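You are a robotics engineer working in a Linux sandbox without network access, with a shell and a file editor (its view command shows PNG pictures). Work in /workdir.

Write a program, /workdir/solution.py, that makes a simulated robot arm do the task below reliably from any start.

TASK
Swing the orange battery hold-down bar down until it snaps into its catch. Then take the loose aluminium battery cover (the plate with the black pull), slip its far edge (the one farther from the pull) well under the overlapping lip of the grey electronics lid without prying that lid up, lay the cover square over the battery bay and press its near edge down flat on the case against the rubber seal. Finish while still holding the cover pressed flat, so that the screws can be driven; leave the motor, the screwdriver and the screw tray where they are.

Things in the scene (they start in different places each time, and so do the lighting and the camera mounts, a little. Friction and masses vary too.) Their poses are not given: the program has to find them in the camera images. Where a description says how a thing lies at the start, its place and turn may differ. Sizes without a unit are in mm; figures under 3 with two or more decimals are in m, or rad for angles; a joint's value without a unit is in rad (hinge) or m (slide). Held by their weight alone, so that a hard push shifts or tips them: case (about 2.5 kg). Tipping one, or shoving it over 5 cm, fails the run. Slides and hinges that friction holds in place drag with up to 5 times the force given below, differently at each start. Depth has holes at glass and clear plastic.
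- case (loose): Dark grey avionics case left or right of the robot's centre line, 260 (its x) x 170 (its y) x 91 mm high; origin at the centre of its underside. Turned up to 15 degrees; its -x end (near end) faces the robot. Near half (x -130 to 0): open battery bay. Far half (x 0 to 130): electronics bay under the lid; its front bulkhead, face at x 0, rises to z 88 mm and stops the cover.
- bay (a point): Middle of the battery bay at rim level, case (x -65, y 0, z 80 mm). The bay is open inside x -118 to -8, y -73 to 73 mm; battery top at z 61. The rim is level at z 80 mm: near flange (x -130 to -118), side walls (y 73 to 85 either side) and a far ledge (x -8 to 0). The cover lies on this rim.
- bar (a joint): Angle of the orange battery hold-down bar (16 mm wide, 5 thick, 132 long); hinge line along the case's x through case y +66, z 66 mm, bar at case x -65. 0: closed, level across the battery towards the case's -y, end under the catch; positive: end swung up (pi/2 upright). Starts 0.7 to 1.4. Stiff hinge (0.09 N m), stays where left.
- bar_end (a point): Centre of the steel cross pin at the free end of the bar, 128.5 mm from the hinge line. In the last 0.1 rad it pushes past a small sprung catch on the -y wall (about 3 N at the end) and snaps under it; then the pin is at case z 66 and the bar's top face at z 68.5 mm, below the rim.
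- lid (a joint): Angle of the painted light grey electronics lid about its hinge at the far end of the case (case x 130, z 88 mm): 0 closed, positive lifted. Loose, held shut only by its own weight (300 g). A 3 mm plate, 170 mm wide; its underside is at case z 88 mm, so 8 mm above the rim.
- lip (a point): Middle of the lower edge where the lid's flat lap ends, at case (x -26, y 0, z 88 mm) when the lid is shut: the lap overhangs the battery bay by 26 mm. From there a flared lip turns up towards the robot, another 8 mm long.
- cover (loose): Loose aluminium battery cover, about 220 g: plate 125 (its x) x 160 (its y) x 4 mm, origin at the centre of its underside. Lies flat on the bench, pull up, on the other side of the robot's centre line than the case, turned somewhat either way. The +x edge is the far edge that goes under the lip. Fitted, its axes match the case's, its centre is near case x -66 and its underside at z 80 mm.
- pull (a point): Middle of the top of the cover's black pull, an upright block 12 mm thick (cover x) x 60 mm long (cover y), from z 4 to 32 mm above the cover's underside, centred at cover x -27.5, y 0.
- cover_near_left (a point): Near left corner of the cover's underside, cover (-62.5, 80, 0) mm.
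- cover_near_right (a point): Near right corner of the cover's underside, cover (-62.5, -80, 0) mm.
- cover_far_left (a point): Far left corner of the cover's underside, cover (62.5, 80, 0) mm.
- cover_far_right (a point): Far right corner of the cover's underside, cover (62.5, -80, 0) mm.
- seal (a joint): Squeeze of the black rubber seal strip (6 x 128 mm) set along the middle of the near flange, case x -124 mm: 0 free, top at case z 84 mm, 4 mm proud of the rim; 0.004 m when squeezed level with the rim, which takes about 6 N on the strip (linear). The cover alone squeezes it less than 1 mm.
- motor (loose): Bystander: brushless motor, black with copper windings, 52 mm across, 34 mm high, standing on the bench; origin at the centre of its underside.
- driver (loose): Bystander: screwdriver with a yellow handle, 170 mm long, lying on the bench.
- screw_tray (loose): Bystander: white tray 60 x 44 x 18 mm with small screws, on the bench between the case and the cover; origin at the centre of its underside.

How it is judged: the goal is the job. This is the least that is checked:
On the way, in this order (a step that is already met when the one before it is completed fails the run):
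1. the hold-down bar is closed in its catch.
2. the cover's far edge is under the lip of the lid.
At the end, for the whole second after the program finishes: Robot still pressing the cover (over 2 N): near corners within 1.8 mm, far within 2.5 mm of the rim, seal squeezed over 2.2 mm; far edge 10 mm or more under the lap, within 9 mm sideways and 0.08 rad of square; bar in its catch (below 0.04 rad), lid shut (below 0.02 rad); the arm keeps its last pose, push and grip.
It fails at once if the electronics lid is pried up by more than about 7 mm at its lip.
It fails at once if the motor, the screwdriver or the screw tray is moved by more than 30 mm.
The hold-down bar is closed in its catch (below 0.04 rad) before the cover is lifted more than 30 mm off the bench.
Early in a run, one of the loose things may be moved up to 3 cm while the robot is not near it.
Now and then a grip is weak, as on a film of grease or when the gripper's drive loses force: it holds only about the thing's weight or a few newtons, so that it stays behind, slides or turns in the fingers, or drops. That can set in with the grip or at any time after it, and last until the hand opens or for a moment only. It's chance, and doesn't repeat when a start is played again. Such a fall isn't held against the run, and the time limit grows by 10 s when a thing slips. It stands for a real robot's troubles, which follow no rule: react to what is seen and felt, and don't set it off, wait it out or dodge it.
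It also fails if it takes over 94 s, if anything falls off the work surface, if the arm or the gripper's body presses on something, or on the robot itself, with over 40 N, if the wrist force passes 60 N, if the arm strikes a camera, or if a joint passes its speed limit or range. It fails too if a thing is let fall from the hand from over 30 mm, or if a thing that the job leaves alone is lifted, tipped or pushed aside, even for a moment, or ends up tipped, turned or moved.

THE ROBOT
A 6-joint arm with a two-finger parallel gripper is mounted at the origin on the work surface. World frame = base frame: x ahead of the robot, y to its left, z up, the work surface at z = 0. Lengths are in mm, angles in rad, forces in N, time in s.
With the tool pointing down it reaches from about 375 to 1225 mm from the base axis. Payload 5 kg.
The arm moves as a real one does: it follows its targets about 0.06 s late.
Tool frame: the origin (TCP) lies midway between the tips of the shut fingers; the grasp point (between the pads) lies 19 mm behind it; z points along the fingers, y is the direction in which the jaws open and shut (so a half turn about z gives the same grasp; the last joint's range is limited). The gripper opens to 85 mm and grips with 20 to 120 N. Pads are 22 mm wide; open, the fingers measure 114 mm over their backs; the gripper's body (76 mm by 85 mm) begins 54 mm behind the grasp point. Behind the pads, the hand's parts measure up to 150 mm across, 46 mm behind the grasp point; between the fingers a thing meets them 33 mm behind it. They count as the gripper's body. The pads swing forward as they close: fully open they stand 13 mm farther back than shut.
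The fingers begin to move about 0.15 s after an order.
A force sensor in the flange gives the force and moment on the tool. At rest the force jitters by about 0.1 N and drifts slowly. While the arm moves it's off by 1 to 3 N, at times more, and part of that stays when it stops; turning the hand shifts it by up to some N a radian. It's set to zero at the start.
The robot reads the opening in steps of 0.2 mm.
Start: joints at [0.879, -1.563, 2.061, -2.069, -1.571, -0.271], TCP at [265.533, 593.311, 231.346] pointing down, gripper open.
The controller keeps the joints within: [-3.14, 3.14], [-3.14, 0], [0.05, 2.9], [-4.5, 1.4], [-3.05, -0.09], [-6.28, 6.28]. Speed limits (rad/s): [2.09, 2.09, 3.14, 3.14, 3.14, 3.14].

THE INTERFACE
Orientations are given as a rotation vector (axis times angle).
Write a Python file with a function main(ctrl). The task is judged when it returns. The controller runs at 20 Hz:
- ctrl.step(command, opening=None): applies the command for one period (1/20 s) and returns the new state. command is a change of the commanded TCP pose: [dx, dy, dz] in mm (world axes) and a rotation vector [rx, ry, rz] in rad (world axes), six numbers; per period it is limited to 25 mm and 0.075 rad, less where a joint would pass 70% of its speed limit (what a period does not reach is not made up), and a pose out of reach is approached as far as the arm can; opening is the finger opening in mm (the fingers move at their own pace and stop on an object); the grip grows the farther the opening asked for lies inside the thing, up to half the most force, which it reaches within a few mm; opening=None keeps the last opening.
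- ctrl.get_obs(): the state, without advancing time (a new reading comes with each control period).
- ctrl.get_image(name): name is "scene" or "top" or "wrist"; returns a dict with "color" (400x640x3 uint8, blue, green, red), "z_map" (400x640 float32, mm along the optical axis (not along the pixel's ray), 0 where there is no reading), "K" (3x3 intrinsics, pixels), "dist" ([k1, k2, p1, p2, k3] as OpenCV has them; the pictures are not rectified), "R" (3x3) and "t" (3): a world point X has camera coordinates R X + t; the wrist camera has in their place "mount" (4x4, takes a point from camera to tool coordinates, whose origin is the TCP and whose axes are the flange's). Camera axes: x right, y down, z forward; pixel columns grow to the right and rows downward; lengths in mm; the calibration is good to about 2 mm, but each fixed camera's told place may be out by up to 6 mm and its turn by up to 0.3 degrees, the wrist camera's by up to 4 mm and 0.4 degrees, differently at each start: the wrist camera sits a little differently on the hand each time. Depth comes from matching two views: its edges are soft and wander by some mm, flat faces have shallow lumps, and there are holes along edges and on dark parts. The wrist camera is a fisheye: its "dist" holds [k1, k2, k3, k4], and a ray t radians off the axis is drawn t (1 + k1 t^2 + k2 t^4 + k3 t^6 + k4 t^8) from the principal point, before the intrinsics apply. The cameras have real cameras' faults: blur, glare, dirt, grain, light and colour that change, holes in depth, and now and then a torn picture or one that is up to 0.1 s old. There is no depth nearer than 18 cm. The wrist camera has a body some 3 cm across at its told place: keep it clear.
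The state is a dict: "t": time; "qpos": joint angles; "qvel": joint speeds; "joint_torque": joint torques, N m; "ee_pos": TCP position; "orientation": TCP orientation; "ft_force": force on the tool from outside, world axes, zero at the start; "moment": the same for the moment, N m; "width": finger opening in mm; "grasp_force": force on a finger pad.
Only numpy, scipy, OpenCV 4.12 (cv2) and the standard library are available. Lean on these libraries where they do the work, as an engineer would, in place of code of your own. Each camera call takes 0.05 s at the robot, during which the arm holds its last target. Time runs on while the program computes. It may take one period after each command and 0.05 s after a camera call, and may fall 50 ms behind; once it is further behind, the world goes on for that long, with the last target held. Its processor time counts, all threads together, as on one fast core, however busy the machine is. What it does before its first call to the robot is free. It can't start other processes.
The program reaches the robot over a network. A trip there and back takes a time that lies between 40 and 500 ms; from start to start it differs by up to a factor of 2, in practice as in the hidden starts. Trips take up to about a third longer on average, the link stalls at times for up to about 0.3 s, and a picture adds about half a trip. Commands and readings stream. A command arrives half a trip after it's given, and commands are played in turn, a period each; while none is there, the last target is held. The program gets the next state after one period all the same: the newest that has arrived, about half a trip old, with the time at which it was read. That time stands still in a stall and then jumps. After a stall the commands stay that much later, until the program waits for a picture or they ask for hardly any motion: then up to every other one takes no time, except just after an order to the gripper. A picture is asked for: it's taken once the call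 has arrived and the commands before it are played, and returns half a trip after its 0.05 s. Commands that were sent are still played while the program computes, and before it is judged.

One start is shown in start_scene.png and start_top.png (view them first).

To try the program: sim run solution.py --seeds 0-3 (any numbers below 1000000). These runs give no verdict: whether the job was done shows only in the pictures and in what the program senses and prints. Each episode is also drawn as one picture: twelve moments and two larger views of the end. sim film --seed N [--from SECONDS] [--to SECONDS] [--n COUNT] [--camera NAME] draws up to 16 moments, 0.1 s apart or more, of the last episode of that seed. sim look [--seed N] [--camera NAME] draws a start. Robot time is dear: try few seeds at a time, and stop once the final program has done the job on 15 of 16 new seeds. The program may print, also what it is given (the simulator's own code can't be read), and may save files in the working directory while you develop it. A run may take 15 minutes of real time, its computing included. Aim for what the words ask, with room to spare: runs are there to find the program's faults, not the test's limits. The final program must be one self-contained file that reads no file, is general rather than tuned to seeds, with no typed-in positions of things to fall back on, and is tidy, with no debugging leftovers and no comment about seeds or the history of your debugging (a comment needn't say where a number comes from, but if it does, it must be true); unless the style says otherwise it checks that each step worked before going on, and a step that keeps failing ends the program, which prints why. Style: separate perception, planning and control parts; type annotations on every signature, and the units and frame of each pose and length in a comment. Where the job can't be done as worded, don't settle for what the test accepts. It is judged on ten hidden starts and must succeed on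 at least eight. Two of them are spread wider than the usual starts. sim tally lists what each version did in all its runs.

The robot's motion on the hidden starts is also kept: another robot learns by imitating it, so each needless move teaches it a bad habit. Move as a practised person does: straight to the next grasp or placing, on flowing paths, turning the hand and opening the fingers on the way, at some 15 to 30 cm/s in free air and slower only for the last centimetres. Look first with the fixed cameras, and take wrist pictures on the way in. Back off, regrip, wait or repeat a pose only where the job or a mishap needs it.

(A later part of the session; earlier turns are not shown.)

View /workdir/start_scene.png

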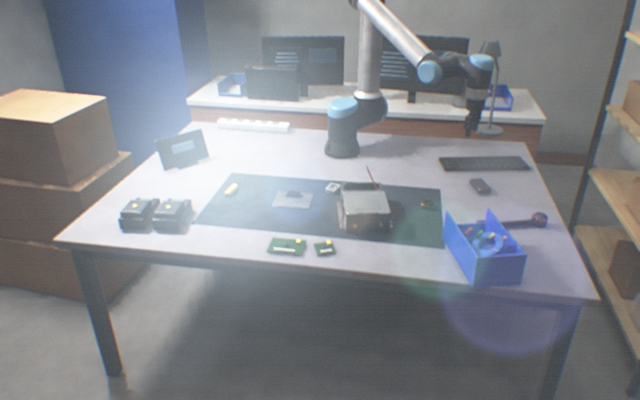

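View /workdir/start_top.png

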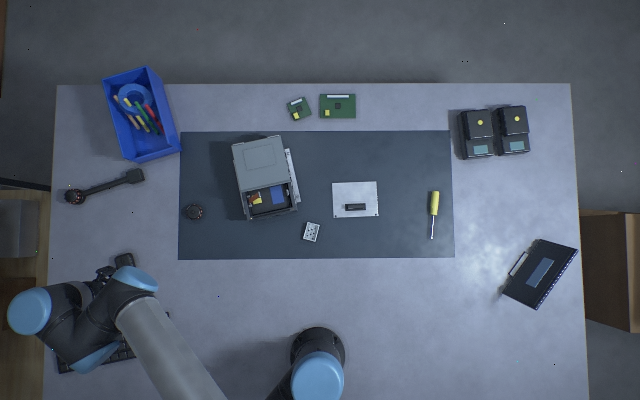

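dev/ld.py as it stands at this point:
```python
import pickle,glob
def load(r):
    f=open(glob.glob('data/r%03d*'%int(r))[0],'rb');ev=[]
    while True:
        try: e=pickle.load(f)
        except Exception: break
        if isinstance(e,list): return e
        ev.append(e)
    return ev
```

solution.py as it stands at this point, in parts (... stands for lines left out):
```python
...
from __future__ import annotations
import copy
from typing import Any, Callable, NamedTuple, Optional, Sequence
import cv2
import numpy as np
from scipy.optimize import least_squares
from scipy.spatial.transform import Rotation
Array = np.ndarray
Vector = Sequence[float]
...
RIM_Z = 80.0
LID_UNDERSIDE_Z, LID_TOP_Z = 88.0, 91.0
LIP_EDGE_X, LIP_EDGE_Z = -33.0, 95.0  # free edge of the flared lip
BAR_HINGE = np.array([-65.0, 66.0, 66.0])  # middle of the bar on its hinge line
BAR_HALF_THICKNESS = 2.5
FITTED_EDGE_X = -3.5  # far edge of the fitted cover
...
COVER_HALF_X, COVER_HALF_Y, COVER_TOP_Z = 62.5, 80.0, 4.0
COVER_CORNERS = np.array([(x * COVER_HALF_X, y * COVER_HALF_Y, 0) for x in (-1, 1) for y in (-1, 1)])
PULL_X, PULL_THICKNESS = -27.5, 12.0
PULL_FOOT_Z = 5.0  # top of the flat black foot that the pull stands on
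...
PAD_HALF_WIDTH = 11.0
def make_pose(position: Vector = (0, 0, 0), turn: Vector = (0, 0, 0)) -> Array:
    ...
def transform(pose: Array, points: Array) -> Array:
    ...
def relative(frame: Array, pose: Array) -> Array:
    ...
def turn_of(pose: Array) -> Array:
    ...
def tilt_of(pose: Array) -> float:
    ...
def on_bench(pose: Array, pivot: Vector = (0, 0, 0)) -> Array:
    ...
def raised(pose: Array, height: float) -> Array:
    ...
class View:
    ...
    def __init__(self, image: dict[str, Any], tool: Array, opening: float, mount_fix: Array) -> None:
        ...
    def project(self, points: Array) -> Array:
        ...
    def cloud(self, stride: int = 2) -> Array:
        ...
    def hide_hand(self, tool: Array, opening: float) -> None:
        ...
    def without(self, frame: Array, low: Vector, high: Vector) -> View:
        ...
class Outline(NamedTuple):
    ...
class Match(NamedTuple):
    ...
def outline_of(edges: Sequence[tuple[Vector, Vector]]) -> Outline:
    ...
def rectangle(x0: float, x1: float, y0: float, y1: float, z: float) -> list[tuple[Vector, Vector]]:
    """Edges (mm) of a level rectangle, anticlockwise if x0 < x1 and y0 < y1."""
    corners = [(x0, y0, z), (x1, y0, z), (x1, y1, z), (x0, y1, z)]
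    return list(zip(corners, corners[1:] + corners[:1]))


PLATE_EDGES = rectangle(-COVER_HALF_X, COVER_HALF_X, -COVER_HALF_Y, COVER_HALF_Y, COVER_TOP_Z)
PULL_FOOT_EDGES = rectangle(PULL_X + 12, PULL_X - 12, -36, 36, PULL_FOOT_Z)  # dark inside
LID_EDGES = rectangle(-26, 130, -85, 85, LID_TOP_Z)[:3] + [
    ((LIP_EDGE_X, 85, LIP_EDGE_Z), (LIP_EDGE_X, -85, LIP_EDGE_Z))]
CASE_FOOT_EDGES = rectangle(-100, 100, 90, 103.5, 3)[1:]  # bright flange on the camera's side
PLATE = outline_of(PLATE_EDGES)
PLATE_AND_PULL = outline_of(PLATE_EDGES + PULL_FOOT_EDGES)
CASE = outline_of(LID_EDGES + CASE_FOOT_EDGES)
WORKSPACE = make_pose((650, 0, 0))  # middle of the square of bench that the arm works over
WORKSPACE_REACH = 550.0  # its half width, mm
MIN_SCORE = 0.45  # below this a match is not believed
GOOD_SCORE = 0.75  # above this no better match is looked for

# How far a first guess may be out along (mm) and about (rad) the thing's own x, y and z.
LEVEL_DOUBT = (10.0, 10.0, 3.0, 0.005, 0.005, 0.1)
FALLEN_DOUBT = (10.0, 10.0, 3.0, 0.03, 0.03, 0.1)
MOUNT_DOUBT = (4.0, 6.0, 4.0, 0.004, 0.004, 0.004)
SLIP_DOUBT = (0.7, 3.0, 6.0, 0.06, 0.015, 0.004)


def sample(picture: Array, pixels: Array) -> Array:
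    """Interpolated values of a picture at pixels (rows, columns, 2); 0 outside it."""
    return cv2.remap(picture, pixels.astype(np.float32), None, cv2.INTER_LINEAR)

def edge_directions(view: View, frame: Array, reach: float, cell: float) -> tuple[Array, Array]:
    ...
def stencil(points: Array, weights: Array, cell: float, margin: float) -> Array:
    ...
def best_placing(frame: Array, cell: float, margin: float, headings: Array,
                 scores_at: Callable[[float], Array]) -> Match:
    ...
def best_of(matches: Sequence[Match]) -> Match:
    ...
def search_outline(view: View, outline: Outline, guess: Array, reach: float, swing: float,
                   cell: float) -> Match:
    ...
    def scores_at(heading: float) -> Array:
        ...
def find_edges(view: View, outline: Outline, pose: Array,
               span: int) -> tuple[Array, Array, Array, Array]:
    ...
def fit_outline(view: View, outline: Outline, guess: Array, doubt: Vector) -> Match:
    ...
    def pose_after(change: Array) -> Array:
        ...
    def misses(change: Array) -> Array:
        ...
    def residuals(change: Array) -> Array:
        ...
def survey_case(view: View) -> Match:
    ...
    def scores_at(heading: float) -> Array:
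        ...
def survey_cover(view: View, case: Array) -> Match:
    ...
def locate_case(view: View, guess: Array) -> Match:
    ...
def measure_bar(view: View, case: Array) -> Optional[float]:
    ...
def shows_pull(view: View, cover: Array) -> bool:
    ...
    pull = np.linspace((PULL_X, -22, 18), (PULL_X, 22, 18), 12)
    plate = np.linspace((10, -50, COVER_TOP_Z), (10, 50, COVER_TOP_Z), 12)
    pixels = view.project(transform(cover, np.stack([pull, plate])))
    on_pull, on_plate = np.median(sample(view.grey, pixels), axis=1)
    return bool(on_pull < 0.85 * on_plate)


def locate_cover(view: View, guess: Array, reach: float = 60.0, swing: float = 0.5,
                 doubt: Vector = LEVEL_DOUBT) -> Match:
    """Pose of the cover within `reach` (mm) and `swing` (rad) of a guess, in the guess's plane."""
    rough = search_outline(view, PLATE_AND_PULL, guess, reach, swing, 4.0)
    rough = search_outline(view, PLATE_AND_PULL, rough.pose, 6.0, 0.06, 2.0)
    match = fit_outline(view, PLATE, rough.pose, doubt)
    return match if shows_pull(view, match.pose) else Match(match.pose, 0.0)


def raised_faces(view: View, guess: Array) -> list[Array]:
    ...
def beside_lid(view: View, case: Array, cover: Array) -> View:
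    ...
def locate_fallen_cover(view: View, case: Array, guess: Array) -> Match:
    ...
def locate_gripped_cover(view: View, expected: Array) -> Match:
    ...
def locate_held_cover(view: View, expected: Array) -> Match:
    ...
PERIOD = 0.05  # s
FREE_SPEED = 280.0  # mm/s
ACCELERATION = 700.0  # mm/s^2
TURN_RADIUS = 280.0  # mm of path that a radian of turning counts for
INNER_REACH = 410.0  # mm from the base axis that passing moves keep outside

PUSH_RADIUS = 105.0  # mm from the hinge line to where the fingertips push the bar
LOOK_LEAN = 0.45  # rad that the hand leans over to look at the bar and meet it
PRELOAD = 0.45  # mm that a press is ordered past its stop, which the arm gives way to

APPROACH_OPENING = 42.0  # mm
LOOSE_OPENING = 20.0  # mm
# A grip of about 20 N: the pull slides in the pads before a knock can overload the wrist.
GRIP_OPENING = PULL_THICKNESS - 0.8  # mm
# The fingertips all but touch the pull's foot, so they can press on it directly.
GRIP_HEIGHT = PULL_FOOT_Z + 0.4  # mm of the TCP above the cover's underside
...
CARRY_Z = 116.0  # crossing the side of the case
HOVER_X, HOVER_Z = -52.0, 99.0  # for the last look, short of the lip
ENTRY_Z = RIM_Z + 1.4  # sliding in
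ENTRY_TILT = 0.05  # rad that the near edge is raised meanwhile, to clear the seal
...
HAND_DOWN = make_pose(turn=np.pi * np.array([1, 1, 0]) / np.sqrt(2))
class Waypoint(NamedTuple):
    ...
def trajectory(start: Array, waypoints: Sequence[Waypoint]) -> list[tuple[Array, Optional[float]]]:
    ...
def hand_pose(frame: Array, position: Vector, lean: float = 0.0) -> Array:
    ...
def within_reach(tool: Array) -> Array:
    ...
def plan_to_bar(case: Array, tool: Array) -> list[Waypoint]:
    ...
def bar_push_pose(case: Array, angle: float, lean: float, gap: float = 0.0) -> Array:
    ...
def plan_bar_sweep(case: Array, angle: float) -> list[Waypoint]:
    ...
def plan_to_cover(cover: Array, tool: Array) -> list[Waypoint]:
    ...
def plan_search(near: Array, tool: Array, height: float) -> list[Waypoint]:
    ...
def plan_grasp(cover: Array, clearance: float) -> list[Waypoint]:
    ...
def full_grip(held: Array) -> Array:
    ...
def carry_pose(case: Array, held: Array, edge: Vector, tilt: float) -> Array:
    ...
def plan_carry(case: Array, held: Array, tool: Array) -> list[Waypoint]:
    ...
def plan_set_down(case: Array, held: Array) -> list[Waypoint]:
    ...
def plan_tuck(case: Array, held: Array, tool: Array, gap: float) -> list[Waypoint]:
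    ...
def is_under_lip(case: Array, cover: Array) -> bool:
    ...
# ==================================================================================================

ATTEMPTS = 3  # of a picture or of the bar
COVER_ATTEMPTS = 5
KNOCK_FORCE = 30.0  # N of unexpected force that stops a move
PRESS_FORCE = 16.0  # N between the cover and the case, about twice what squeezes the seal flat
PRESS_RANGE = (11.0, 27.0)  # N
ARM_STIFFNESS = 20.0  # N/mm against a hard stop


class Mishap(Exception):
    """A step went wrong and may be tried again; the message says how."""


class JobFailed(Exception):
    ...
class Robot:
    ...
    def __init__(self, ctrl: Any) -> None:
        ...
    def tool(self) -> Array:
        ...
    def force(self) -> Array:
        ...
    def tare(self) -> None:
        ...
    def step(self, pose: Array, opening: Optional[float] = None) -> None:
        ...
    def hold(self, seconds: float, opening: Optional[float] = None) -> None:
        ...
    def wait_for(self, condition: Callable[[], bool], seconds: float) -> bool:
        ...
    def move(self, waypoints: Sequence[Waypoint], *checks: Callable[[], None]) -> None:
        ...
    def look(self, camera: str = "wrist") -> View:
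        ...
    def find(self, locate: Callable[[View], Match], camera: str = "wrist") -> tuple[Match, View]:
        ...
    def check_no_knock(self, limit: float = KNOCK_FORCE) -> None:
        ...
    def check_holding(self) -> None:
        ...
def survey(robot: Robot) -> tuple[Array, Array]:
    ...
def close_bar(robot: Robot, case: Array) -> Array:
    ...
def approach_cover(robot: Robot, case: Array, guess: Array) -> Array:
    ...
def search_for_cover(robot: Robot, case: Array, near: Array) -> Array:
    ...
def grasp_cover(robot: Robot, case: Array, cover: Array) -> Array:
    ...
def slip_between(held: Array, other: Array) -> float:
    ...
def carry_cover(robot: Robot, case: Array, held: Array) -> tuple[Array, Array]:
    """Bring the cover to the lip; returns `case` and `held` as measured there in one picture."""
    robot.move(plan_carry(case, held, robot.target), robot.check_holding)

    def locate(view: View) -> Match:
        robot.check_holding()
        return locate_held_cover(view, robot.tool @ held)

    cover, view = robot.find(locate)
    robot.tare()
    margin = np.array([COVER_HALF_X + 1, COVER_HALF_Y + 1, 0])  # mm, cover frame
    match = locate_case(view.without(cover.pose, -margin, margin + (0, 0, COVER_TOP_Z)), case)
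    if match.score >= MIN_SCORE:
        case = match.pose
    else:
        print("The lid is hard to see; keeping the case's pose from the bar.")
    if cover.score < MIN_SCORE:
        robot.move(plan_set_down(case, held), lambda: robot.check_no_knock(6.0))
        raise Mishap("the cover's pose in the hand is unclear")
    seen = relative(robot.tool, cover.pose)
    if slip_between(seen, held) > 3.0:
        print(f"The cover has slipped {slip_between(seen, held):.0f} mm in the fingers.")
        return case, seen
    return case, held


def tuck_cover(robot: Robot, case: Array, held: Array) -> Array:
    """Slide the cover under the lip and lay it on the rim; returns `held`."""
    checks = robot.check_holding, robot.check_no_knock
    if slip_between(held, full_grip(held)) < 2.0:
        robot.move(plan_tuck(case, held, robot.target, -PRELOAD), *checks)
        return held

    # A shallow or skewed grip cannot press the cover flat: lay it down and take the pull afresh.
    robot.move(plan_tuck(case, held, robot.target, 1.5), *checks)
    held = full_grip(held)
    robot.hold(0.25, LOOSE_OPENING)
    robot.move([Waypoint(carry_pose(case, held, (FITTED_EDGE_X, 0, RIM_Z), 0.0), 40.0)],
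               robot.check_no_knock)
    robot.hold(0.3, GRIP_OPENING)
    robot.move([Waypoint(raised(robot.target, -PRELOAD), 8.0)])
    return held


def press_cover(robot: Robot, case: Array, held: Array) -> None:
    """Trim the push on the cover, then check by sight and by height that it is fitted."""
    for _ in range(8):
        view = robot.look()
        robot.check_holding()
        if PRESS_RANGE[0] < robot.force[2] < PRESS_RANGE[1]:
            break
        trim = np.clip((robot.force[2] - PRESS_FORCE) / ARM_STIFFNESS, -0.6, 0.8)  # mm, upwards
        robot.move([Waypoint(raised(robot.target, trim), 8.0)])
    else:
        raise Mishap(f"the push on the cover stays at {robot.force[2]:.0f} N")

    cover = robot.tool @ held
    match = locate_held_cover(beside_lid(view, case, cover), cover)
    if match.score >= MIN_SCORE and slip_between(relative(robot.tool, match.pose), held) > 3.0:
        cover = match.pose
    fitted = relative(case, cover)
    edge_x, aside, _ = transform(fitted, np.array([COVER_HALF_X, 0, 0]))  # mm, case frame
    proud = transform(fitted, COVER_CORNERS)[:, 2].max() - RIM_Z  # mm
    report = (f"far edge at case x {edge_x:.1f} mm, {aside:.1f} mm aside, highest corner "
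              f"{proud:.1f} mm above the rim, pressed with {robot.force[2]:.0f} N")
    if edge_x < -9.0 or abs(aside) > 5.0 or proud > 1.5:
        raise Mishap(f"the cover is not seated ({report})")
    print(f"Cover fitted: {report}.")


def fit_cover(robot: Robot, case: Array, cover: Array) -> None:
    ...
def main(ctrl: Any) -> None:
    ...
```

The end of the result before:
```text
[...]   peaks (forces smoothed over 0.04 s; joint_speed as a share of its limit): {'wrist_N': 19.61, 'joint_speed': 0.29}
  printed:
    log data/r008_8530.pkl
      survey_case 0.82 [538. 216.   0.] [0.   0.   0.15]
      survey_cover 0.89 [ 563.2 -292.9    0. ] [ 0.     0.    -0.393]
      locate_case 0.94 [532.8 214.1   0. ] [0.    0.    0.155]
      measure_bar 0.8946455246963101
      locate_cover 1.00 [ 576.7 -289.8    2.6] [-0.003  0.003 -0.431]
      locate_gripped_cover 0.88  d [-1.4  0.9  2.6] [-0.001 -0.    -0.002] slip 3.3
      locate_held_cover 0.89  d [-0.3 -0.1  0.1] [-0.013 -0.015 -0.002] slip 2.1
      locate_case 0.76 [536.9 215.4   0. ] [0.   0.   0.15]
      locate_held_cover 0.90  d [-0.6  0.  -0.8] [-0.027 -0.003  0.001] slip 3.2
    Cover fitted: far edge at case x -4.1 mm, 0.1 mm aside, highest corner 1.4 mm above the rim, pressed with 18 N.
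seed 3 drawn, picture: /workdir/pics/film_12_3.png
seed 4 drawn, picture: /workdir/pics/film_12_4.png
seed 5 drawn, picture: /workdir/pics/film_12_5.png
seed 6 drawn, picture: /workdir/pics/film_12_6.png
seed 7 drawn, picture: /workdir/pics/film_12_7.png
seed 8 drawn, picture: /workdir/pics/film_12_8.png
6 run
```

```bash
cd /workdir; cat > dev/t3.py <<'E'
import sys,time; sys.path.insert(0,'.'); sys.path.insert(0,'dev')
from solution import *
import solution
from ld import load
np.set_printoptions(precision=3,suppress=True,linewidth=200)
def draw(im,v,O,pose,box,k=3):
    I=np.clip(im['color']*(220/np.percentile(im['color'][100:300,200:500],95)),0,255).astype(np.uint8)
    I[v.clear==0]=I[v.clear==0]*.7+(0,40,0)
    I=cv2.resize(I,None,fx=k,fy=k,interpolation=cv2.INTER_CUBIC)
    e,n,f,s=find_edges(v,O,pose,2)
    for q in v.project(transform(pose,O.points)): cv2.circle(I,tuple(np.round((q+.5)*k-.5).astype(int)),1,(0,0,255),-1)
    for q in e[f]: cv2.circle(I,tuple(np.round((q+.5)*k-.5).astype(int)),1,(0,255,0),-1)
    return I[box[0]*k:box[1]*k,box[2]*k:box[3]*k]
rows=[]
for r in map(int,sys.argv[1:]):
    I=[(e[2],make_pose(e[3]['ee_pos'],e[3]['orientation']),e[3]['width']) for e in load(r) if e[0]=='img']
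    V=lambda i,f=np.eye(4):View(*I[i],f)
    c=locate_case(V(1),survey_case(V(0)).pose)
    held=np.linalg.inv(hand_pose(np.eye(4),(PULL_X,0,I[3][1][2,3])))
    m=locate_gripped_cover(V(3),I[3][1]@held);row=[draw(I[3][0],V(3),PLATE_AND_PULL,m.pose,(100,300,230,460))]
    held=held@make_pose((0,relative(I[3][1]@held,m.pose)[1,3],0)); fix=held@np.linalg.inv(relative(I[3][1],m.pose))
    v=V(4,fix);m=locate_held_cover(v,I[4][1]@held);row.append(draw(I[4][0],v,PLATE_AND_PULL,m.pose,(100,300,230,460)))
    v=beside_lid(V(5,fix),c.pose,I[5][1]@held);m=locate_held_cover(v,I[5][1]@held);row.append(draw(I[5][0],v,PLATE_AND_PULL,m.pose,(100,300,230,460)))
    rows.append(np.hstack(row))
cv2.imwrite('pics/a.png',np.vstack(rows))
E
python3 dev/t3.py 3 4 8
```

View /workdir/pics/a.png

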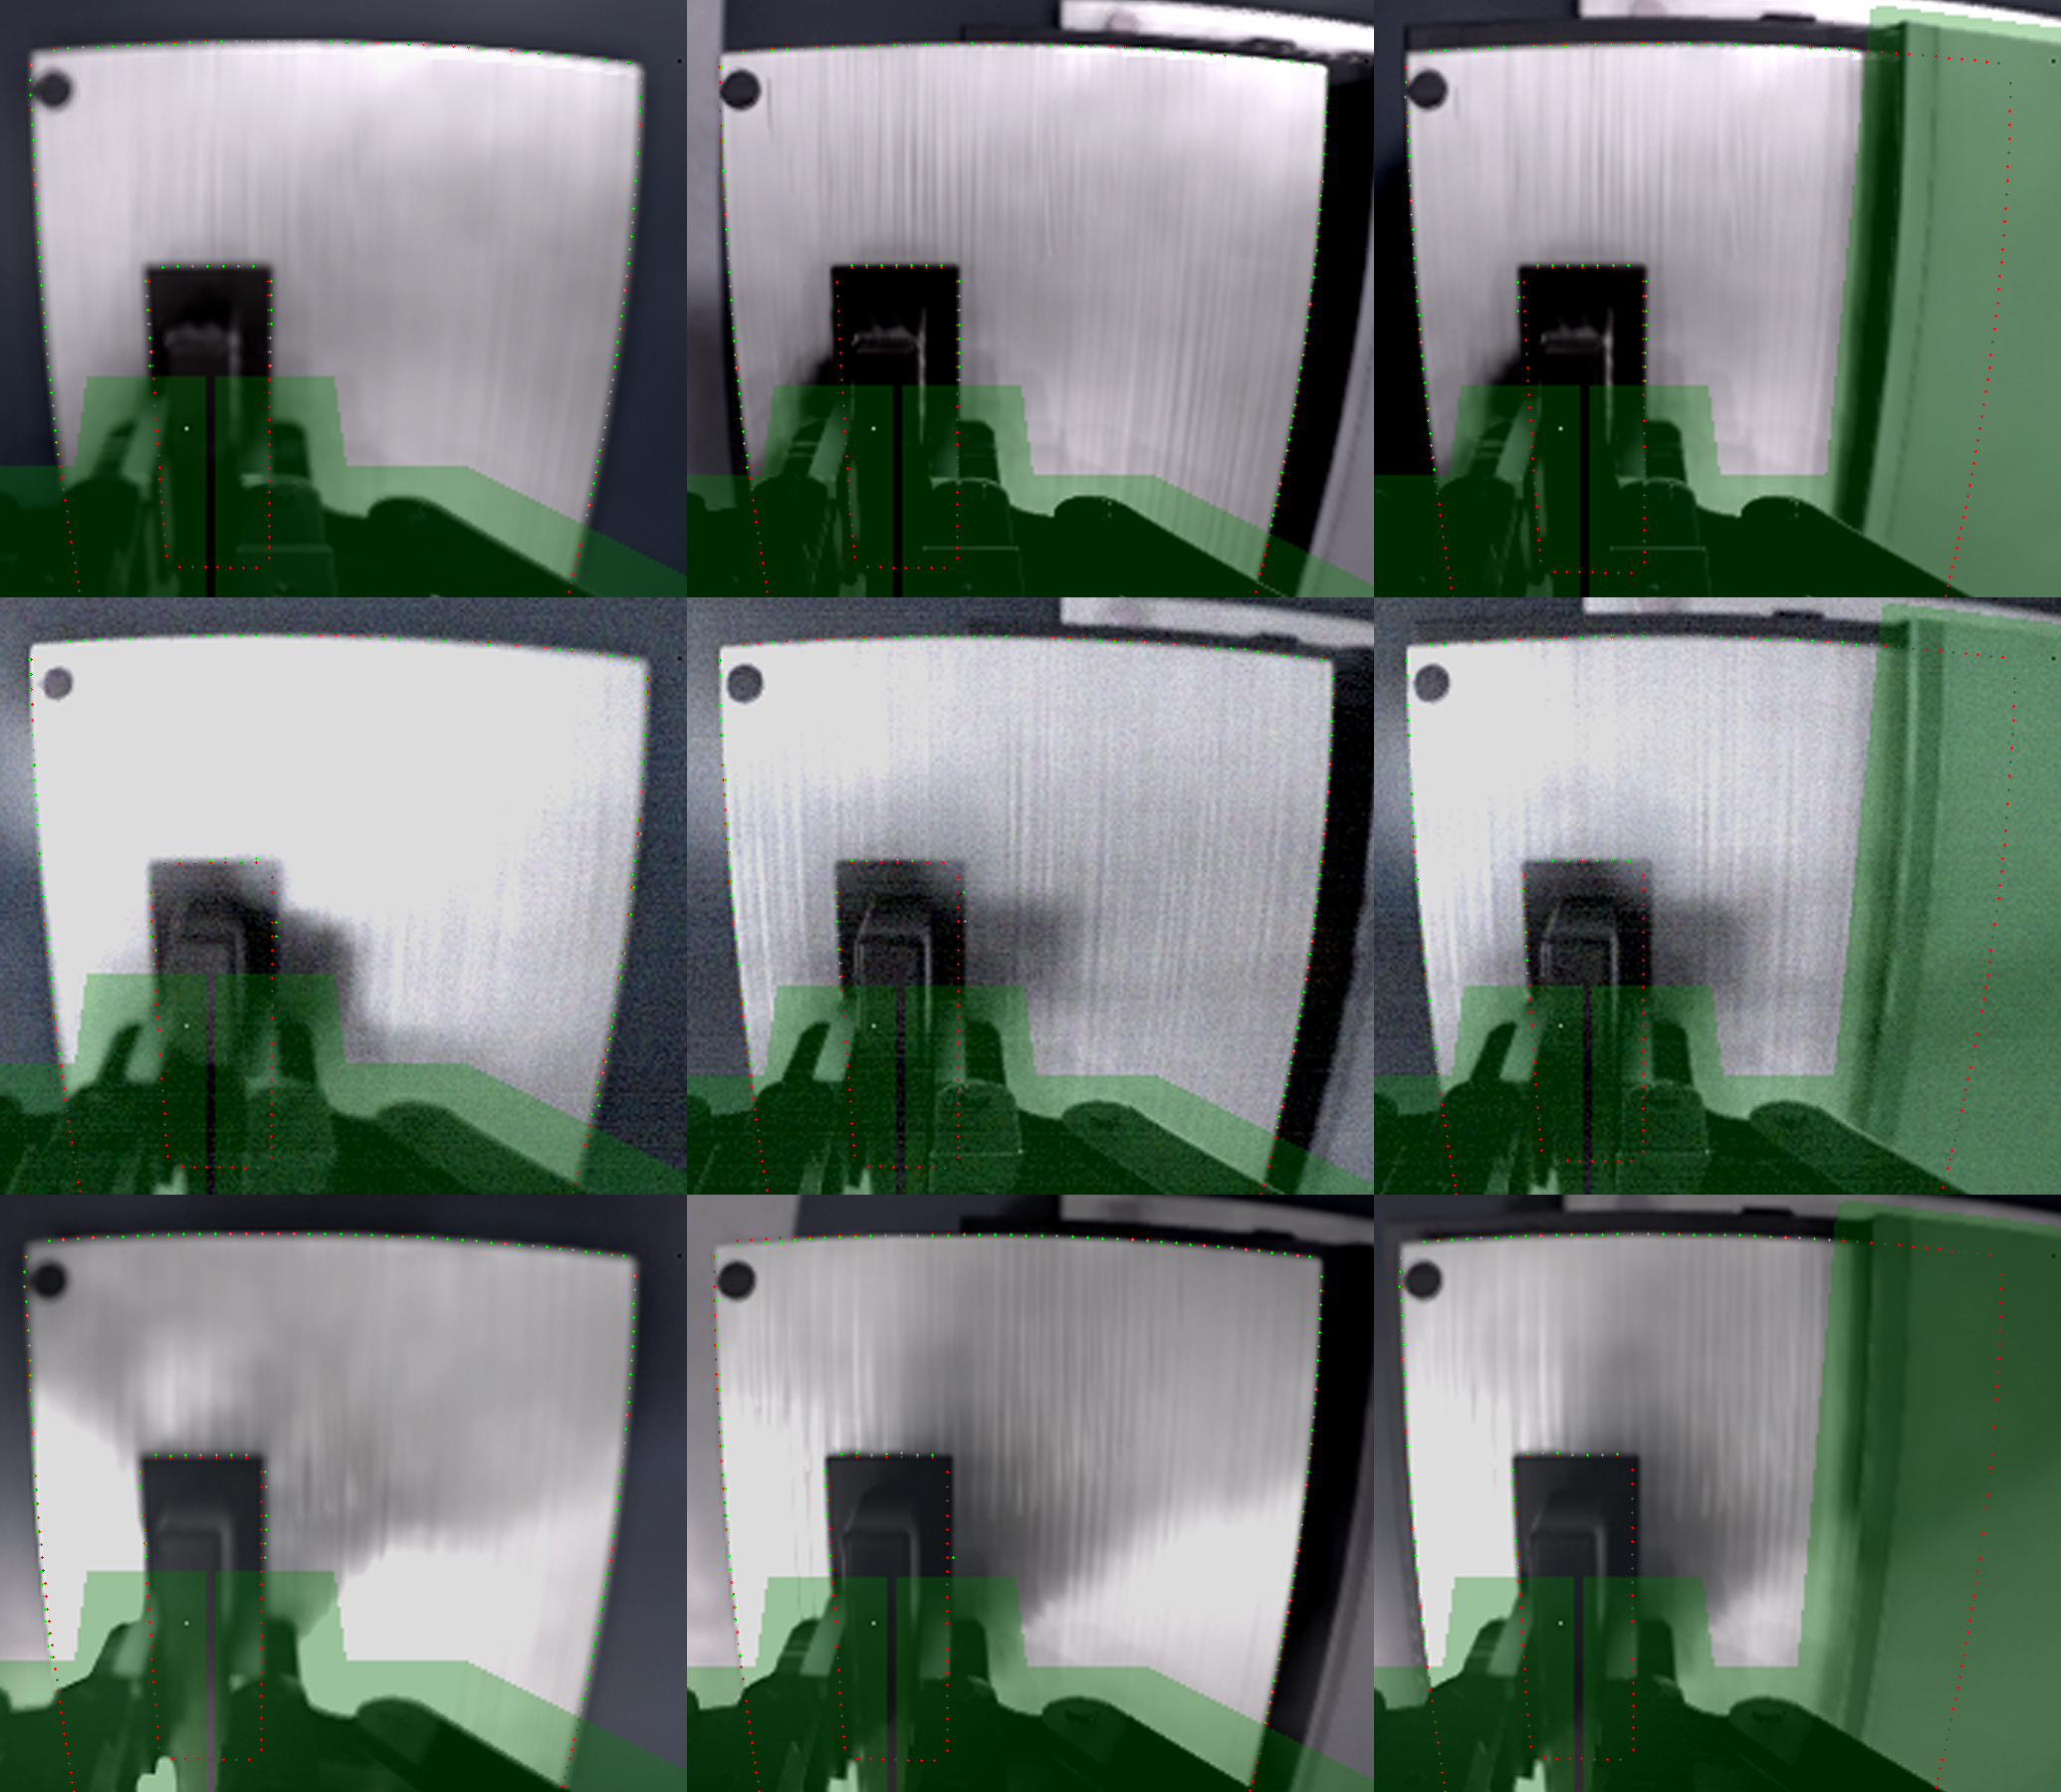

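```bash
cd /workdir; cat > dev/t4.py <<'E'
import sys,time; sys.path.insert(0,'.'); sys.path.insert(0,'dev')
from solution import *
import solution as S
from ld import load
np.set_printoptions(precision=3,suppress=True,linewidth=200)
D={r:[(e[2],make_pose(e[3]['ee_pos'],e[3]['orientation']),e[3]['width']) for e in load(r) if e[0]=='img'][:6] for r in range(9)}
C={r:locate_case(View(*I[1],np.eye(4)),survey_case(View(*I[0],np.eye(4))).pose).pose for r,I in D.items()}
def test(name,verbose=False):
    A=[];B=[];G=[]
    for r,I in D.items():
        V=lambda i,f=np.eye(4):View(*I[i],f)
        held=np.linalg.inv(hand_pose(np.eye(4),(PULL_X,0,I[3][1][2,3])))
        m=locate_gripped_cover(V(3),I[3][1]@held)
        held=held@make_pose((0,relative(I[3][1]@held,m.pose)[1,3],0)); fix=held@np.linalg.inv(relative(I[3][1],m.pose))
        for L,i in((G,3),(A,4),(B,5)):
            v=V(i,fix)
            if i==5: v=beside_lid(v,C[r],I[i][1]@held)
            m=locate_held_cover(v,I[i][1]@held);e=relative(I[i][1]@held,m.pose)
            L.append(np.r_[e[:3,3],turn_of(e)*100,slip_between(e,np.eye(4)),m.score])
    print(name)
    for L in(G,A,B):
        L=np.array(L);print('  mean',L.mean(0).round(2),'std',L.std(0).round(2),'max slip %.1f'%L[:,6].max())
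        if verbose: print(L.round(2))
if __name__=='__main__':
  for hx,hy,rep in((12,36,1),(12.5,36,1),(13,36,1),(13.5,36,1),(13,36,3),(13,36.5,3),(13,35.5,3)):
    S.PLATE_AND_PULL=outline_of(PLATE_EDGES+rectangle(PULL_X+hx,PULL_X-hx,-hy,hy,5)*rep); test((hx,hy,rep))
E
python3 dev/t4.py
```

```text
(12, 36, 1)
  mean [-0.02  0.02  0.21 -0.39  0.04 -0.01  0.96  0.95] std [0.14 0.05 0.2  0.32 0.67 0.08 0.52 0.02] max slip 2.2
  mean [ 0.17 -0.16 -0.57 -0.67 -0.12  0.01  1.65  0.91] std [0.24 0.2  0.5  0.4  0.81 0.14 0.42 0.02] max slip 2.2
  mean [-0.06 -0.05 -0.71 -0.8   0.17  0.04  2.19  0.9 ] std [0.34 0.16 1.02 1.4  0.36 0.12 1.06 0.04] max slip 3.6
(12.5, 36, 1)
  mean [ 0.01 -0.02  0.09 -0.3   0.08 -0.    0.87  0.97] std [0.2  0.04 0.23 0.28 0.89 0.07 0.54 0.03] max slip 1.8
  mean [ 0.07 -0.11 -0.34 -0.68 -0.4   0.01  1.47  0.96] std [0.19 0.16 0.55 0.34 0.57 0.13 0.7  0.02] max slip 3.2
  mean [ 0.01 -0.02 -0.19 -0.88  0.22  0.04  1.93  0.98] std [0.27 0.17 0.79 1.41 0.3  0.14 1.07 0.03] max slip 3.8
(13, 36, 1)
  mean [-0.07 -0.01  0.02 -0.25 -0.28 -0.01  0.7   0.95] std [0.1  0.03 0.21 0.32 0.49 0.07 0.31 0.03] max slip 1.2
  mean [-0.03 -0.17 -0.68 -0.65 -0.98 -0.01  1.97  0.95] std [0.26 0.21 0.59 0.33 0.73 0.13 0.84 0.02] max slip 4.1
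  mean [-0.21  0.01 -1.3  -0.71  0.4   0.06  2.65  0.96] std [0.23 0.17 0.83 1.44 0.37 0.13 0.87 0.03] max slip 4.1
(13.5, 36, 1)
  mean [-0.09  0.03  0.14 -0.39 -0.35 -0.02  0.89  0.9 ] std [0.13 0.05 0.19 0.39 0.65 0.09 0.63 0.03] max slip 2.1
  mean [-0.04 -0.28 -1.25 -0.59 -1.27 -0.01  2.57  0.94] std [0.19 0.25 0.57 0.4  0.48 0.14 0.73 0.04] max slip 3.4
  mean [-0.47 -0.02 -2.79 -0.53  0.4   0.07  4.09  0.95] std [0.22 0.21 0.83 1.43 0.3  0.12 0.83 0.04] max slip 6.0
(13, 36, 3)
  mean [-0.13 -0.03 -0.14 -0.51 -0.85 -0.05  1.18  0.93] std [0.19 0.08 0.35 0.34 0.86 0.06 0.76 0.06] max slip 3.2
  mean [-0.11 -0.12 -0.24 -0.81 -1.07 -0.02  2.06  0.93] std [0.17 0.16 0.67 0.37 0.84 0.17 0.84 0.04] max slip 4.2
  mean [-0.24  0.05 -1.18 -1.03  0.85  0.09  3.43  0.95] std [0.16 0.14 1.11 2.28 0.73 0.13 1.44 0.04] max slip 5.9
(13, 36.5, 3)
  mean [-0.11 -0.01  0.02 -0.15 -0.41 -0.    0.98  0.95] std [0.21 0.06 0.59 0.28 0.97 0.06 0.87 0.04] max slip 3.2
  mean [-0.07 -0.08 -0.3  -0.61 -0.95  0.    1.63  0.96] std [0.17 0.11 0.63 0.45 0.59 0.13 0.86 0.02] max slip 3.9
  mean [-0.12  0.   -0.47 -0.4  -0.08  0.02  2.21  0.97] std [0.19 0.11 0.81 1.46 0.98 0.14 0.88 0.02] max slip 3.3
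(13, 35.5, 3)
  mean [-0.09 -0.04 -0.05 -0.28 -0.41 -0.01  1.09  0.88] std [0.24 0.05 0.44 0.31 1.17 0.08 0.85 0.07] max slip 3.2
  mean [-0.09 -0.09 -0.38 -0.88 -1.2  -0.07  2.12  0.9 ] std [0.21 0.25 0.62 0.41 0.76 0.2  1.02 0.05] max slip 4.3
  mean [-0.32  0.27 -1.8  -2.37  1.51  0.13  4.91  0.94] std [0.23 0.28 1.09 2.76 0.53 0.12 1.45 0.05] max slip 7.4
```

```bash
cd /workdir; python3 - <<'E'
s=open('solution.py').read()
def rep(a,b):
    global s
    assert s.count(a)==1,a
    s=s.replace(a,b)
rep("rectangle(PULL_X + 12, PULL_X - 12, -36","rectangle(PULL_X + 12.5, PULL_X - 12.5, -36")
rep("SLIP_DOUBT = (0.7, 3.0, 6.0, 0.06, 0.015, 0.004)","SLIP_DOUBT = (0.4, 3.0, 6.0, 0.06, 0.003, 0.003)")
rep('''def locate_cover(view''','''def depth_agrees(view: View, cover: Array) -> bool:
    """Whether the depth, where there is any, puts a surface where the plate should be."""
    grid = np.meshgrid(np.linspace(-5, 50, 6), np.linspace(-65, 65, 10), [COVER_TOP_Z])
    points = transform(cover, np.stack(grid, axis=-1).reshape(1, -1, 3))
    depth = cv2.remap(view.depth, view.project(points).astype(np.float32), None, cv2.INTER_NEAREST)
    errors = (depth - transform(view.to_camera, points)[..., 2])[depth > 0]  # mm
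    return len(errors) < 5 or bool(np.median(np.abs(errors)) < 12.0)


def locate_cover(view''')
rep('''    return match if shows_pull(view, match.pose) else Match(match.pose, 0.0)''','''    plausible = shows_pull(view, match.pose) and depth_agrees(view, match.pose)
    return match if plausible else Match(match.pose, 0.0)''')
rep('''    if slip_between(seen, held) > 3.0:
        print(f"The cover has slipped {slip_between(seen, held):.0f} mm in the fingers.")
        return case, seen
    return case, held
''','''    if slip_between(seen, held) > SLIP_LIMIT:
        print(f"The cover has slipped {slip_between(seen, held):.0f} mm in the fingers.")
        return case, seen
    return case, held @ make_pose((0, relative(held, seen)[1, 3], 0))
''')
rep("full_grip(held)) < 2.0:","full_grip(held)) < SLIP_LIMIT:")
rep("ARM_STIFFNESS = 20.0  # N/mm against a hard stop","ARM_STIFFNESS = 20.0  # N/mm against a hard stop\nSLIP_LIMIT = 2.5  # mm that the cover may seem to shift in the hand without having slipped")
rep("PRELOAD = 0.45 ","PRELOAD = 0.55 ")
a=s.index("    cover = robot.tool @ held\n    match = locate_held_cover(beside"); b=s.index("    report = (f")
s=s[:a]+'''    # The jaws and the fingertips tell the cover's depth and height, the picture its place sideways.
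    cover = robot.tool @ held
    match = locate_gripped_cover(beside_lid(view, case, cover), cover)
    if match.score >= MIN_SCORE:
        cover = cover @ make_pose((0, relative(cover, match.pose)[1, 3], 0))
    fitted = relative(case, cover)
    edge_x, aside, _ = transform(fitted, np.array([COVER_HALF_X, 0, 0]))  # mm, case frame
    proud = transform(fitted, COVER_CORNERS)[:, 2].max() - RIM_Z  # mm
'''+s[b:]
rep("or proud > 1.5:","or abs(proud) > 1.2:")
open('solution.py','w').write(s)
E
python3 - <<'E'
import sys; sys.path.insert(0,'dev')
from t4 import *
test('new',False)
for r in range(3,9):
    ev=[e for e in load(r)]; k=[i for i,e in enumerate(ev) if e[0]=='img']; f0=ev[k[1]][3]['ft_force']
    st=[e[3] for e in ev[k[1]:k[2]] if e[0]=='step']; low=[o for o in st if o['ee_pos'][2]<69.3]
    print(r,'bar',np.array([(o['ft_force']-f0)[2] for o in low]).round(1),'max',max(np.linalg.norm(o['ft_force']-f0) for o in st).round(1),[round(ev[i][3]['t'],1) for i in k[:6]])
    f0=ev[k[4]][3]['ft_force']; st=[e[3] for e in ev[k[4]:k[5]] if e[0]=='step']; print('   ins',np.array([np.linalg.norm(o['ft_force']-f0) for o in st[::3]]).round(1), ev[k[5]][3]['ee_pos'][2],ev[k[5]][3]['grasp_force'],ev[k[5]][3]['width'])
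E
cat > dev/mk.py <<'E'
import sys
# mk.py out  trigger(lateral|lift|hover) value periods opening
out,trig,val,n,op=sys.argv[1:6]
s=open('solution.py').read()+open('dev/rec.py').read()
s+=f'''
_st=dict(g=False,n={n},p=None,on=False,hover=False,k=0)
_tuck=tuck_cover
def tuck_cover(*a):
    _st['hover']=True; return _tuck(*a)
_carry=carry_cover
def carry_cover(robot,case,held):
    _st.update(g=True,robot=robot,case=case); return _carry(robot,case,held)
def FAULT(ctrl,c,opening):
    if not _st['g'] or _st['n']<0: return opening
    T=relative(_st['case'],_st['robot'].target); _st['k']+=_st['hover']
    if {{'lateral':abs(T[1,3])<{val},'lift':T[2,3]>{val},'hover':_st['k']>{val}}}['{trig}']: _st['on']=True
    if not _st['on']: return opening
    if opening is not None and opening>15: _st['n']=-1; return opening
    _st['n']-=1
    if _st['n']=={n}-1: print('FAULT at',T[:3,3].round(),ctrl.get_obs()['t'])
    return {op} if _st['n']>=0 else GRIP_OPENING
'''
open(out,'w').write(s)
E
python3 dev/mk.py dev/fa.py hover 0 1 12.0; python3 dev/mk.py dev/fb.py lateral 260 1 12.0; python3 dev/mk.py dev/fc.py lateral 230 8 12.1
sim run dev/fa.py --seeds 9; sim run dev/fb.py --seeds 10;  sim run dev/fc.py --seeds 11
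```

```text
new
  mean [-0.01  0.01  0.15 -0.35  0.01 -0.    0.48  0.96] std [0.02 0.01 0.09 0.26 0.06 0.05 0.28 0.03] max slip 1.2
  mean [ 0.14 -0.15 -0.42 -0.69 -0.06 -0.    1.21  0.95] std [0.11 0.16 0.64 0.33 0.05 0.1  0.68 0.03] max slip 2.8
  mean [ 0.01 -0.03 -0.12 -0.8   0.01  0.02  1.62  0.97] std [0.22 0.17 0.75 1.3  0.01 0.09 1.03 0.03] max slip 3.6
3 bar [12.  16.8 15.6 14.5 14.4 13.9 13.8 13.9 13.7 12.3  1.7] max 19.4 [0.4, 4.4, 9.8, 12.0, 14.9, 17.9]
   ins [0.1 0.2 0.  1.1 0.9 0.9 0.9 0.9 0.4 0.9 0.5 1.  0.6 2.9] 85.1803631333406 22.281625270843506 11.700000000000001
4 bar [13.4 15.7 15.  13.9 13.3 13.3 13.1 13.1 13.1 10.7  3.9] max 17.1 [0.4, 3.6, 9.2, 11.3, 14.6, 17.7]
   ins [0.1 0.3 0.2 0.7 0.4 1.1 0.9 0.8 0.9 1.1 0.8 1.2 0.8 1.1] 85.2417057255744 22.271609902381897 11.700000000000001
5 bar [ 0.5 10.  11.5 10.3  9.6  9.2  9.3  8.9  5.7 -1.9] max 12.6 [0.3, 3.5, 8.7, 10.7, 13.4, 16.0]
   ins [0.2 0.3 0.7 1.2 1.3 0.4 1.  0.3 1.  0.8 1.4 0.3 1.8 4. ] 85.37943102953585 22.613138258457184 11.700000000000001
6 bar [ 3.3 14.2 15.7 14.1 13.5 13.3 13.2 13.2 11.1  1.1] max 16.7 [0.5, 4.8, 10.7, 12.8, 16.2, 19.0]
   ins [0.1 0.2 0.2 1.1 1.8 1.1 1.4 0.5 0.6 0.5 1.5 1.  1.2 3.5] 85.21704192610227 22.240342497825623 11.700000000000001
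7 bar [ 4.3 15.2 16.7 15.3 15.3 14.3 14.2 11.2  2.6] max 18.8 [0.3, 4.5, 10.0, 12.3, 15.2, 17.9]
   ins [0.3 0.3 0.3 0.5 1.4 1.  0.7 0.5 0.8 0.6 0.5 0.2 1.9 4.1] 85.35102272459146 22.78815507888794 11.700000000000001
8 bar [ 0.1  7.1 10.   9.5  8.9  8.2  8.   7.9  7.9  7.8  7.7  2.1 -3.3] max 11.2 [0.5, 3.8, 10.0, 12.4, 16.1, 19.0]
   ins [0.1 0.2 0.1 0.5 1.5 0.8 1.2 0.6 1.  1.3 1.  0.5 1.2 3. ] 85.18191881312936 23.381448984146118 11.700000000000001
seed 9: ran (17.81 s, 0.42 s of it while the program computed)
  peaks (forces smoothed over 0.04 s; joint_speed as a share of its limit): {'wrist_N': 17.98, 'joint_speed': 0.26}
  printed:
    log data/r009_13672.pkl
      survey_case 0.85 [626. -96.   0.] [0.   0.   0.15]
      survey_cover 0.84 [538.6 151.5   0. ] [0.    0.    0.524]
      locate_case 0.76 [613.7 -96.1   0. ] [0.    0.    0.141]
      measure_bar 0.7602627506597335
      locate_cover 1.00 [551.9 157.2   1.7] [-0.004  0.002  0.498]
      locate_gripped_cover 0.95  d [ 1.5 -0.   2.1] [ 0. -0. -0.] slip 2.6
      locate_held_cover 0.98  d [ 0.1 -0.4  0.3] [-0.004 -0.001 -0.   ] slip 0.8
      locate_case 0.69 [611.2 -96.7   0. ] [0.    0.    0.143]
    FAULT at [-142.    0.  109.] 13.8333
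      locate_gripped_cover 0.96  d [ 0.1  0.1 -0.2] [ 0.    -0.    -0.001] slip 0.3
    Cover fitted: far edge at case x -3.1 mm, -0.1 mm aside, highest corner 0.1 mm above the rim, pressed with 18 N.
seed 9 drawn, picture: /workdir/pics/film_13_9.png
1 run
seed 10: ran (20.54 s, 0.7 s of it while the program computed)
  peaks (forces smoothed over 0.04 s; joint_speed as a share of its limit): {'wrist_N': 13.15, 'joint_speed': 0.28}
  printed:
    log data/r010_14569.pkl
      survey_case 0.86 [618. 216.   0.] [ 0.    0.   -0.15]
      survey_cover 0.89 [ 515. -306.    0.] [ 0.    0.   -0.06]
      locate_case 0.89 [605.2 206.3   0. ] [ 0.     0.    -0.177]
      measure_bar 1.136218769993498
      locate_cover 1.00 [ 520.4 -331.1    0.1] [-0.003  0.002 -0.041]
      locate_gripped_cover 0.99  d [-2.8  0.4 -0.7] [-0.     0.     0.001] slip 3.1
    FAULT at [-120. -252.  115.] 14.0333
      locate_held_cover 0.98  d [ 0.1 -0.4  0.1] [-0.004  0.     0.001] slip 0.6
      locate_case 0.66 [607.  207.3   0. ] [ 0.     0.    -0.181]
      locate_gripped_cover 0.99  d [ 0.1  0.2 -0.1] [0.001 0.001 0.001] slip 0.3
    Cover fitted: far edge at case x -3.1 mm, 0.3 mm aside, highest corner 0.1 mm above the rim, pressed with 14 N.
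seed 10 drawn, picture: /workdir/pics/film_14_10.png
1 run
seed 11: ran (17.59 s, 0.66 s of it while the program computed)
  peaks (forces smoothed over 0.04 s; joint_speed as a share of its limit): {'wrist_N': 23.83, 'joint_speed': 0.32}
  printed:
    log data/r011_15564.pkl
      survey_case 0.87 [466. 296.   0.] [ 0.    0.   -0.25]
      survey_cover 0.79 [ 476. -174.    0.] [ 0.     0.    -0.594]
      locate_case 0.89 [471.4 284.    0. ] [ 0.    0.   -0.24]
      measure_bar 1.2214981325328527
      locate_cover 1.00 [ 473.3 -152.6    0.9] [-0.003  0.002 -0.61 ]
      locate_gripped_cover 0.98  d [1.3 0.8 0.2] [-0.001  0.     0.001] slip 1.6
    FAULT at [ -22. -223.  105.] 11.675
      locate_held_cover 0.85  d [-0.  -0.1 -0.2] [-0.011 -0.001 -0.   ] slip 1.1
      locate_case 0.81 [473.8 284.9   0. ] [ 0.     0.    -0.246]
      locate_gripped_cover 0.99  d [-0.1  0.  -0.1] [-0.001  0.    -0.001] slip 0.2
    Cover fitted: far edge at case x -3.2 mm, 0.4 mm aside, highest corner 0.1 mm above the rim, pressed with 23 N.
seed 11 drawn, picture: /workdir/pics/film_15_11.png
1 run
```

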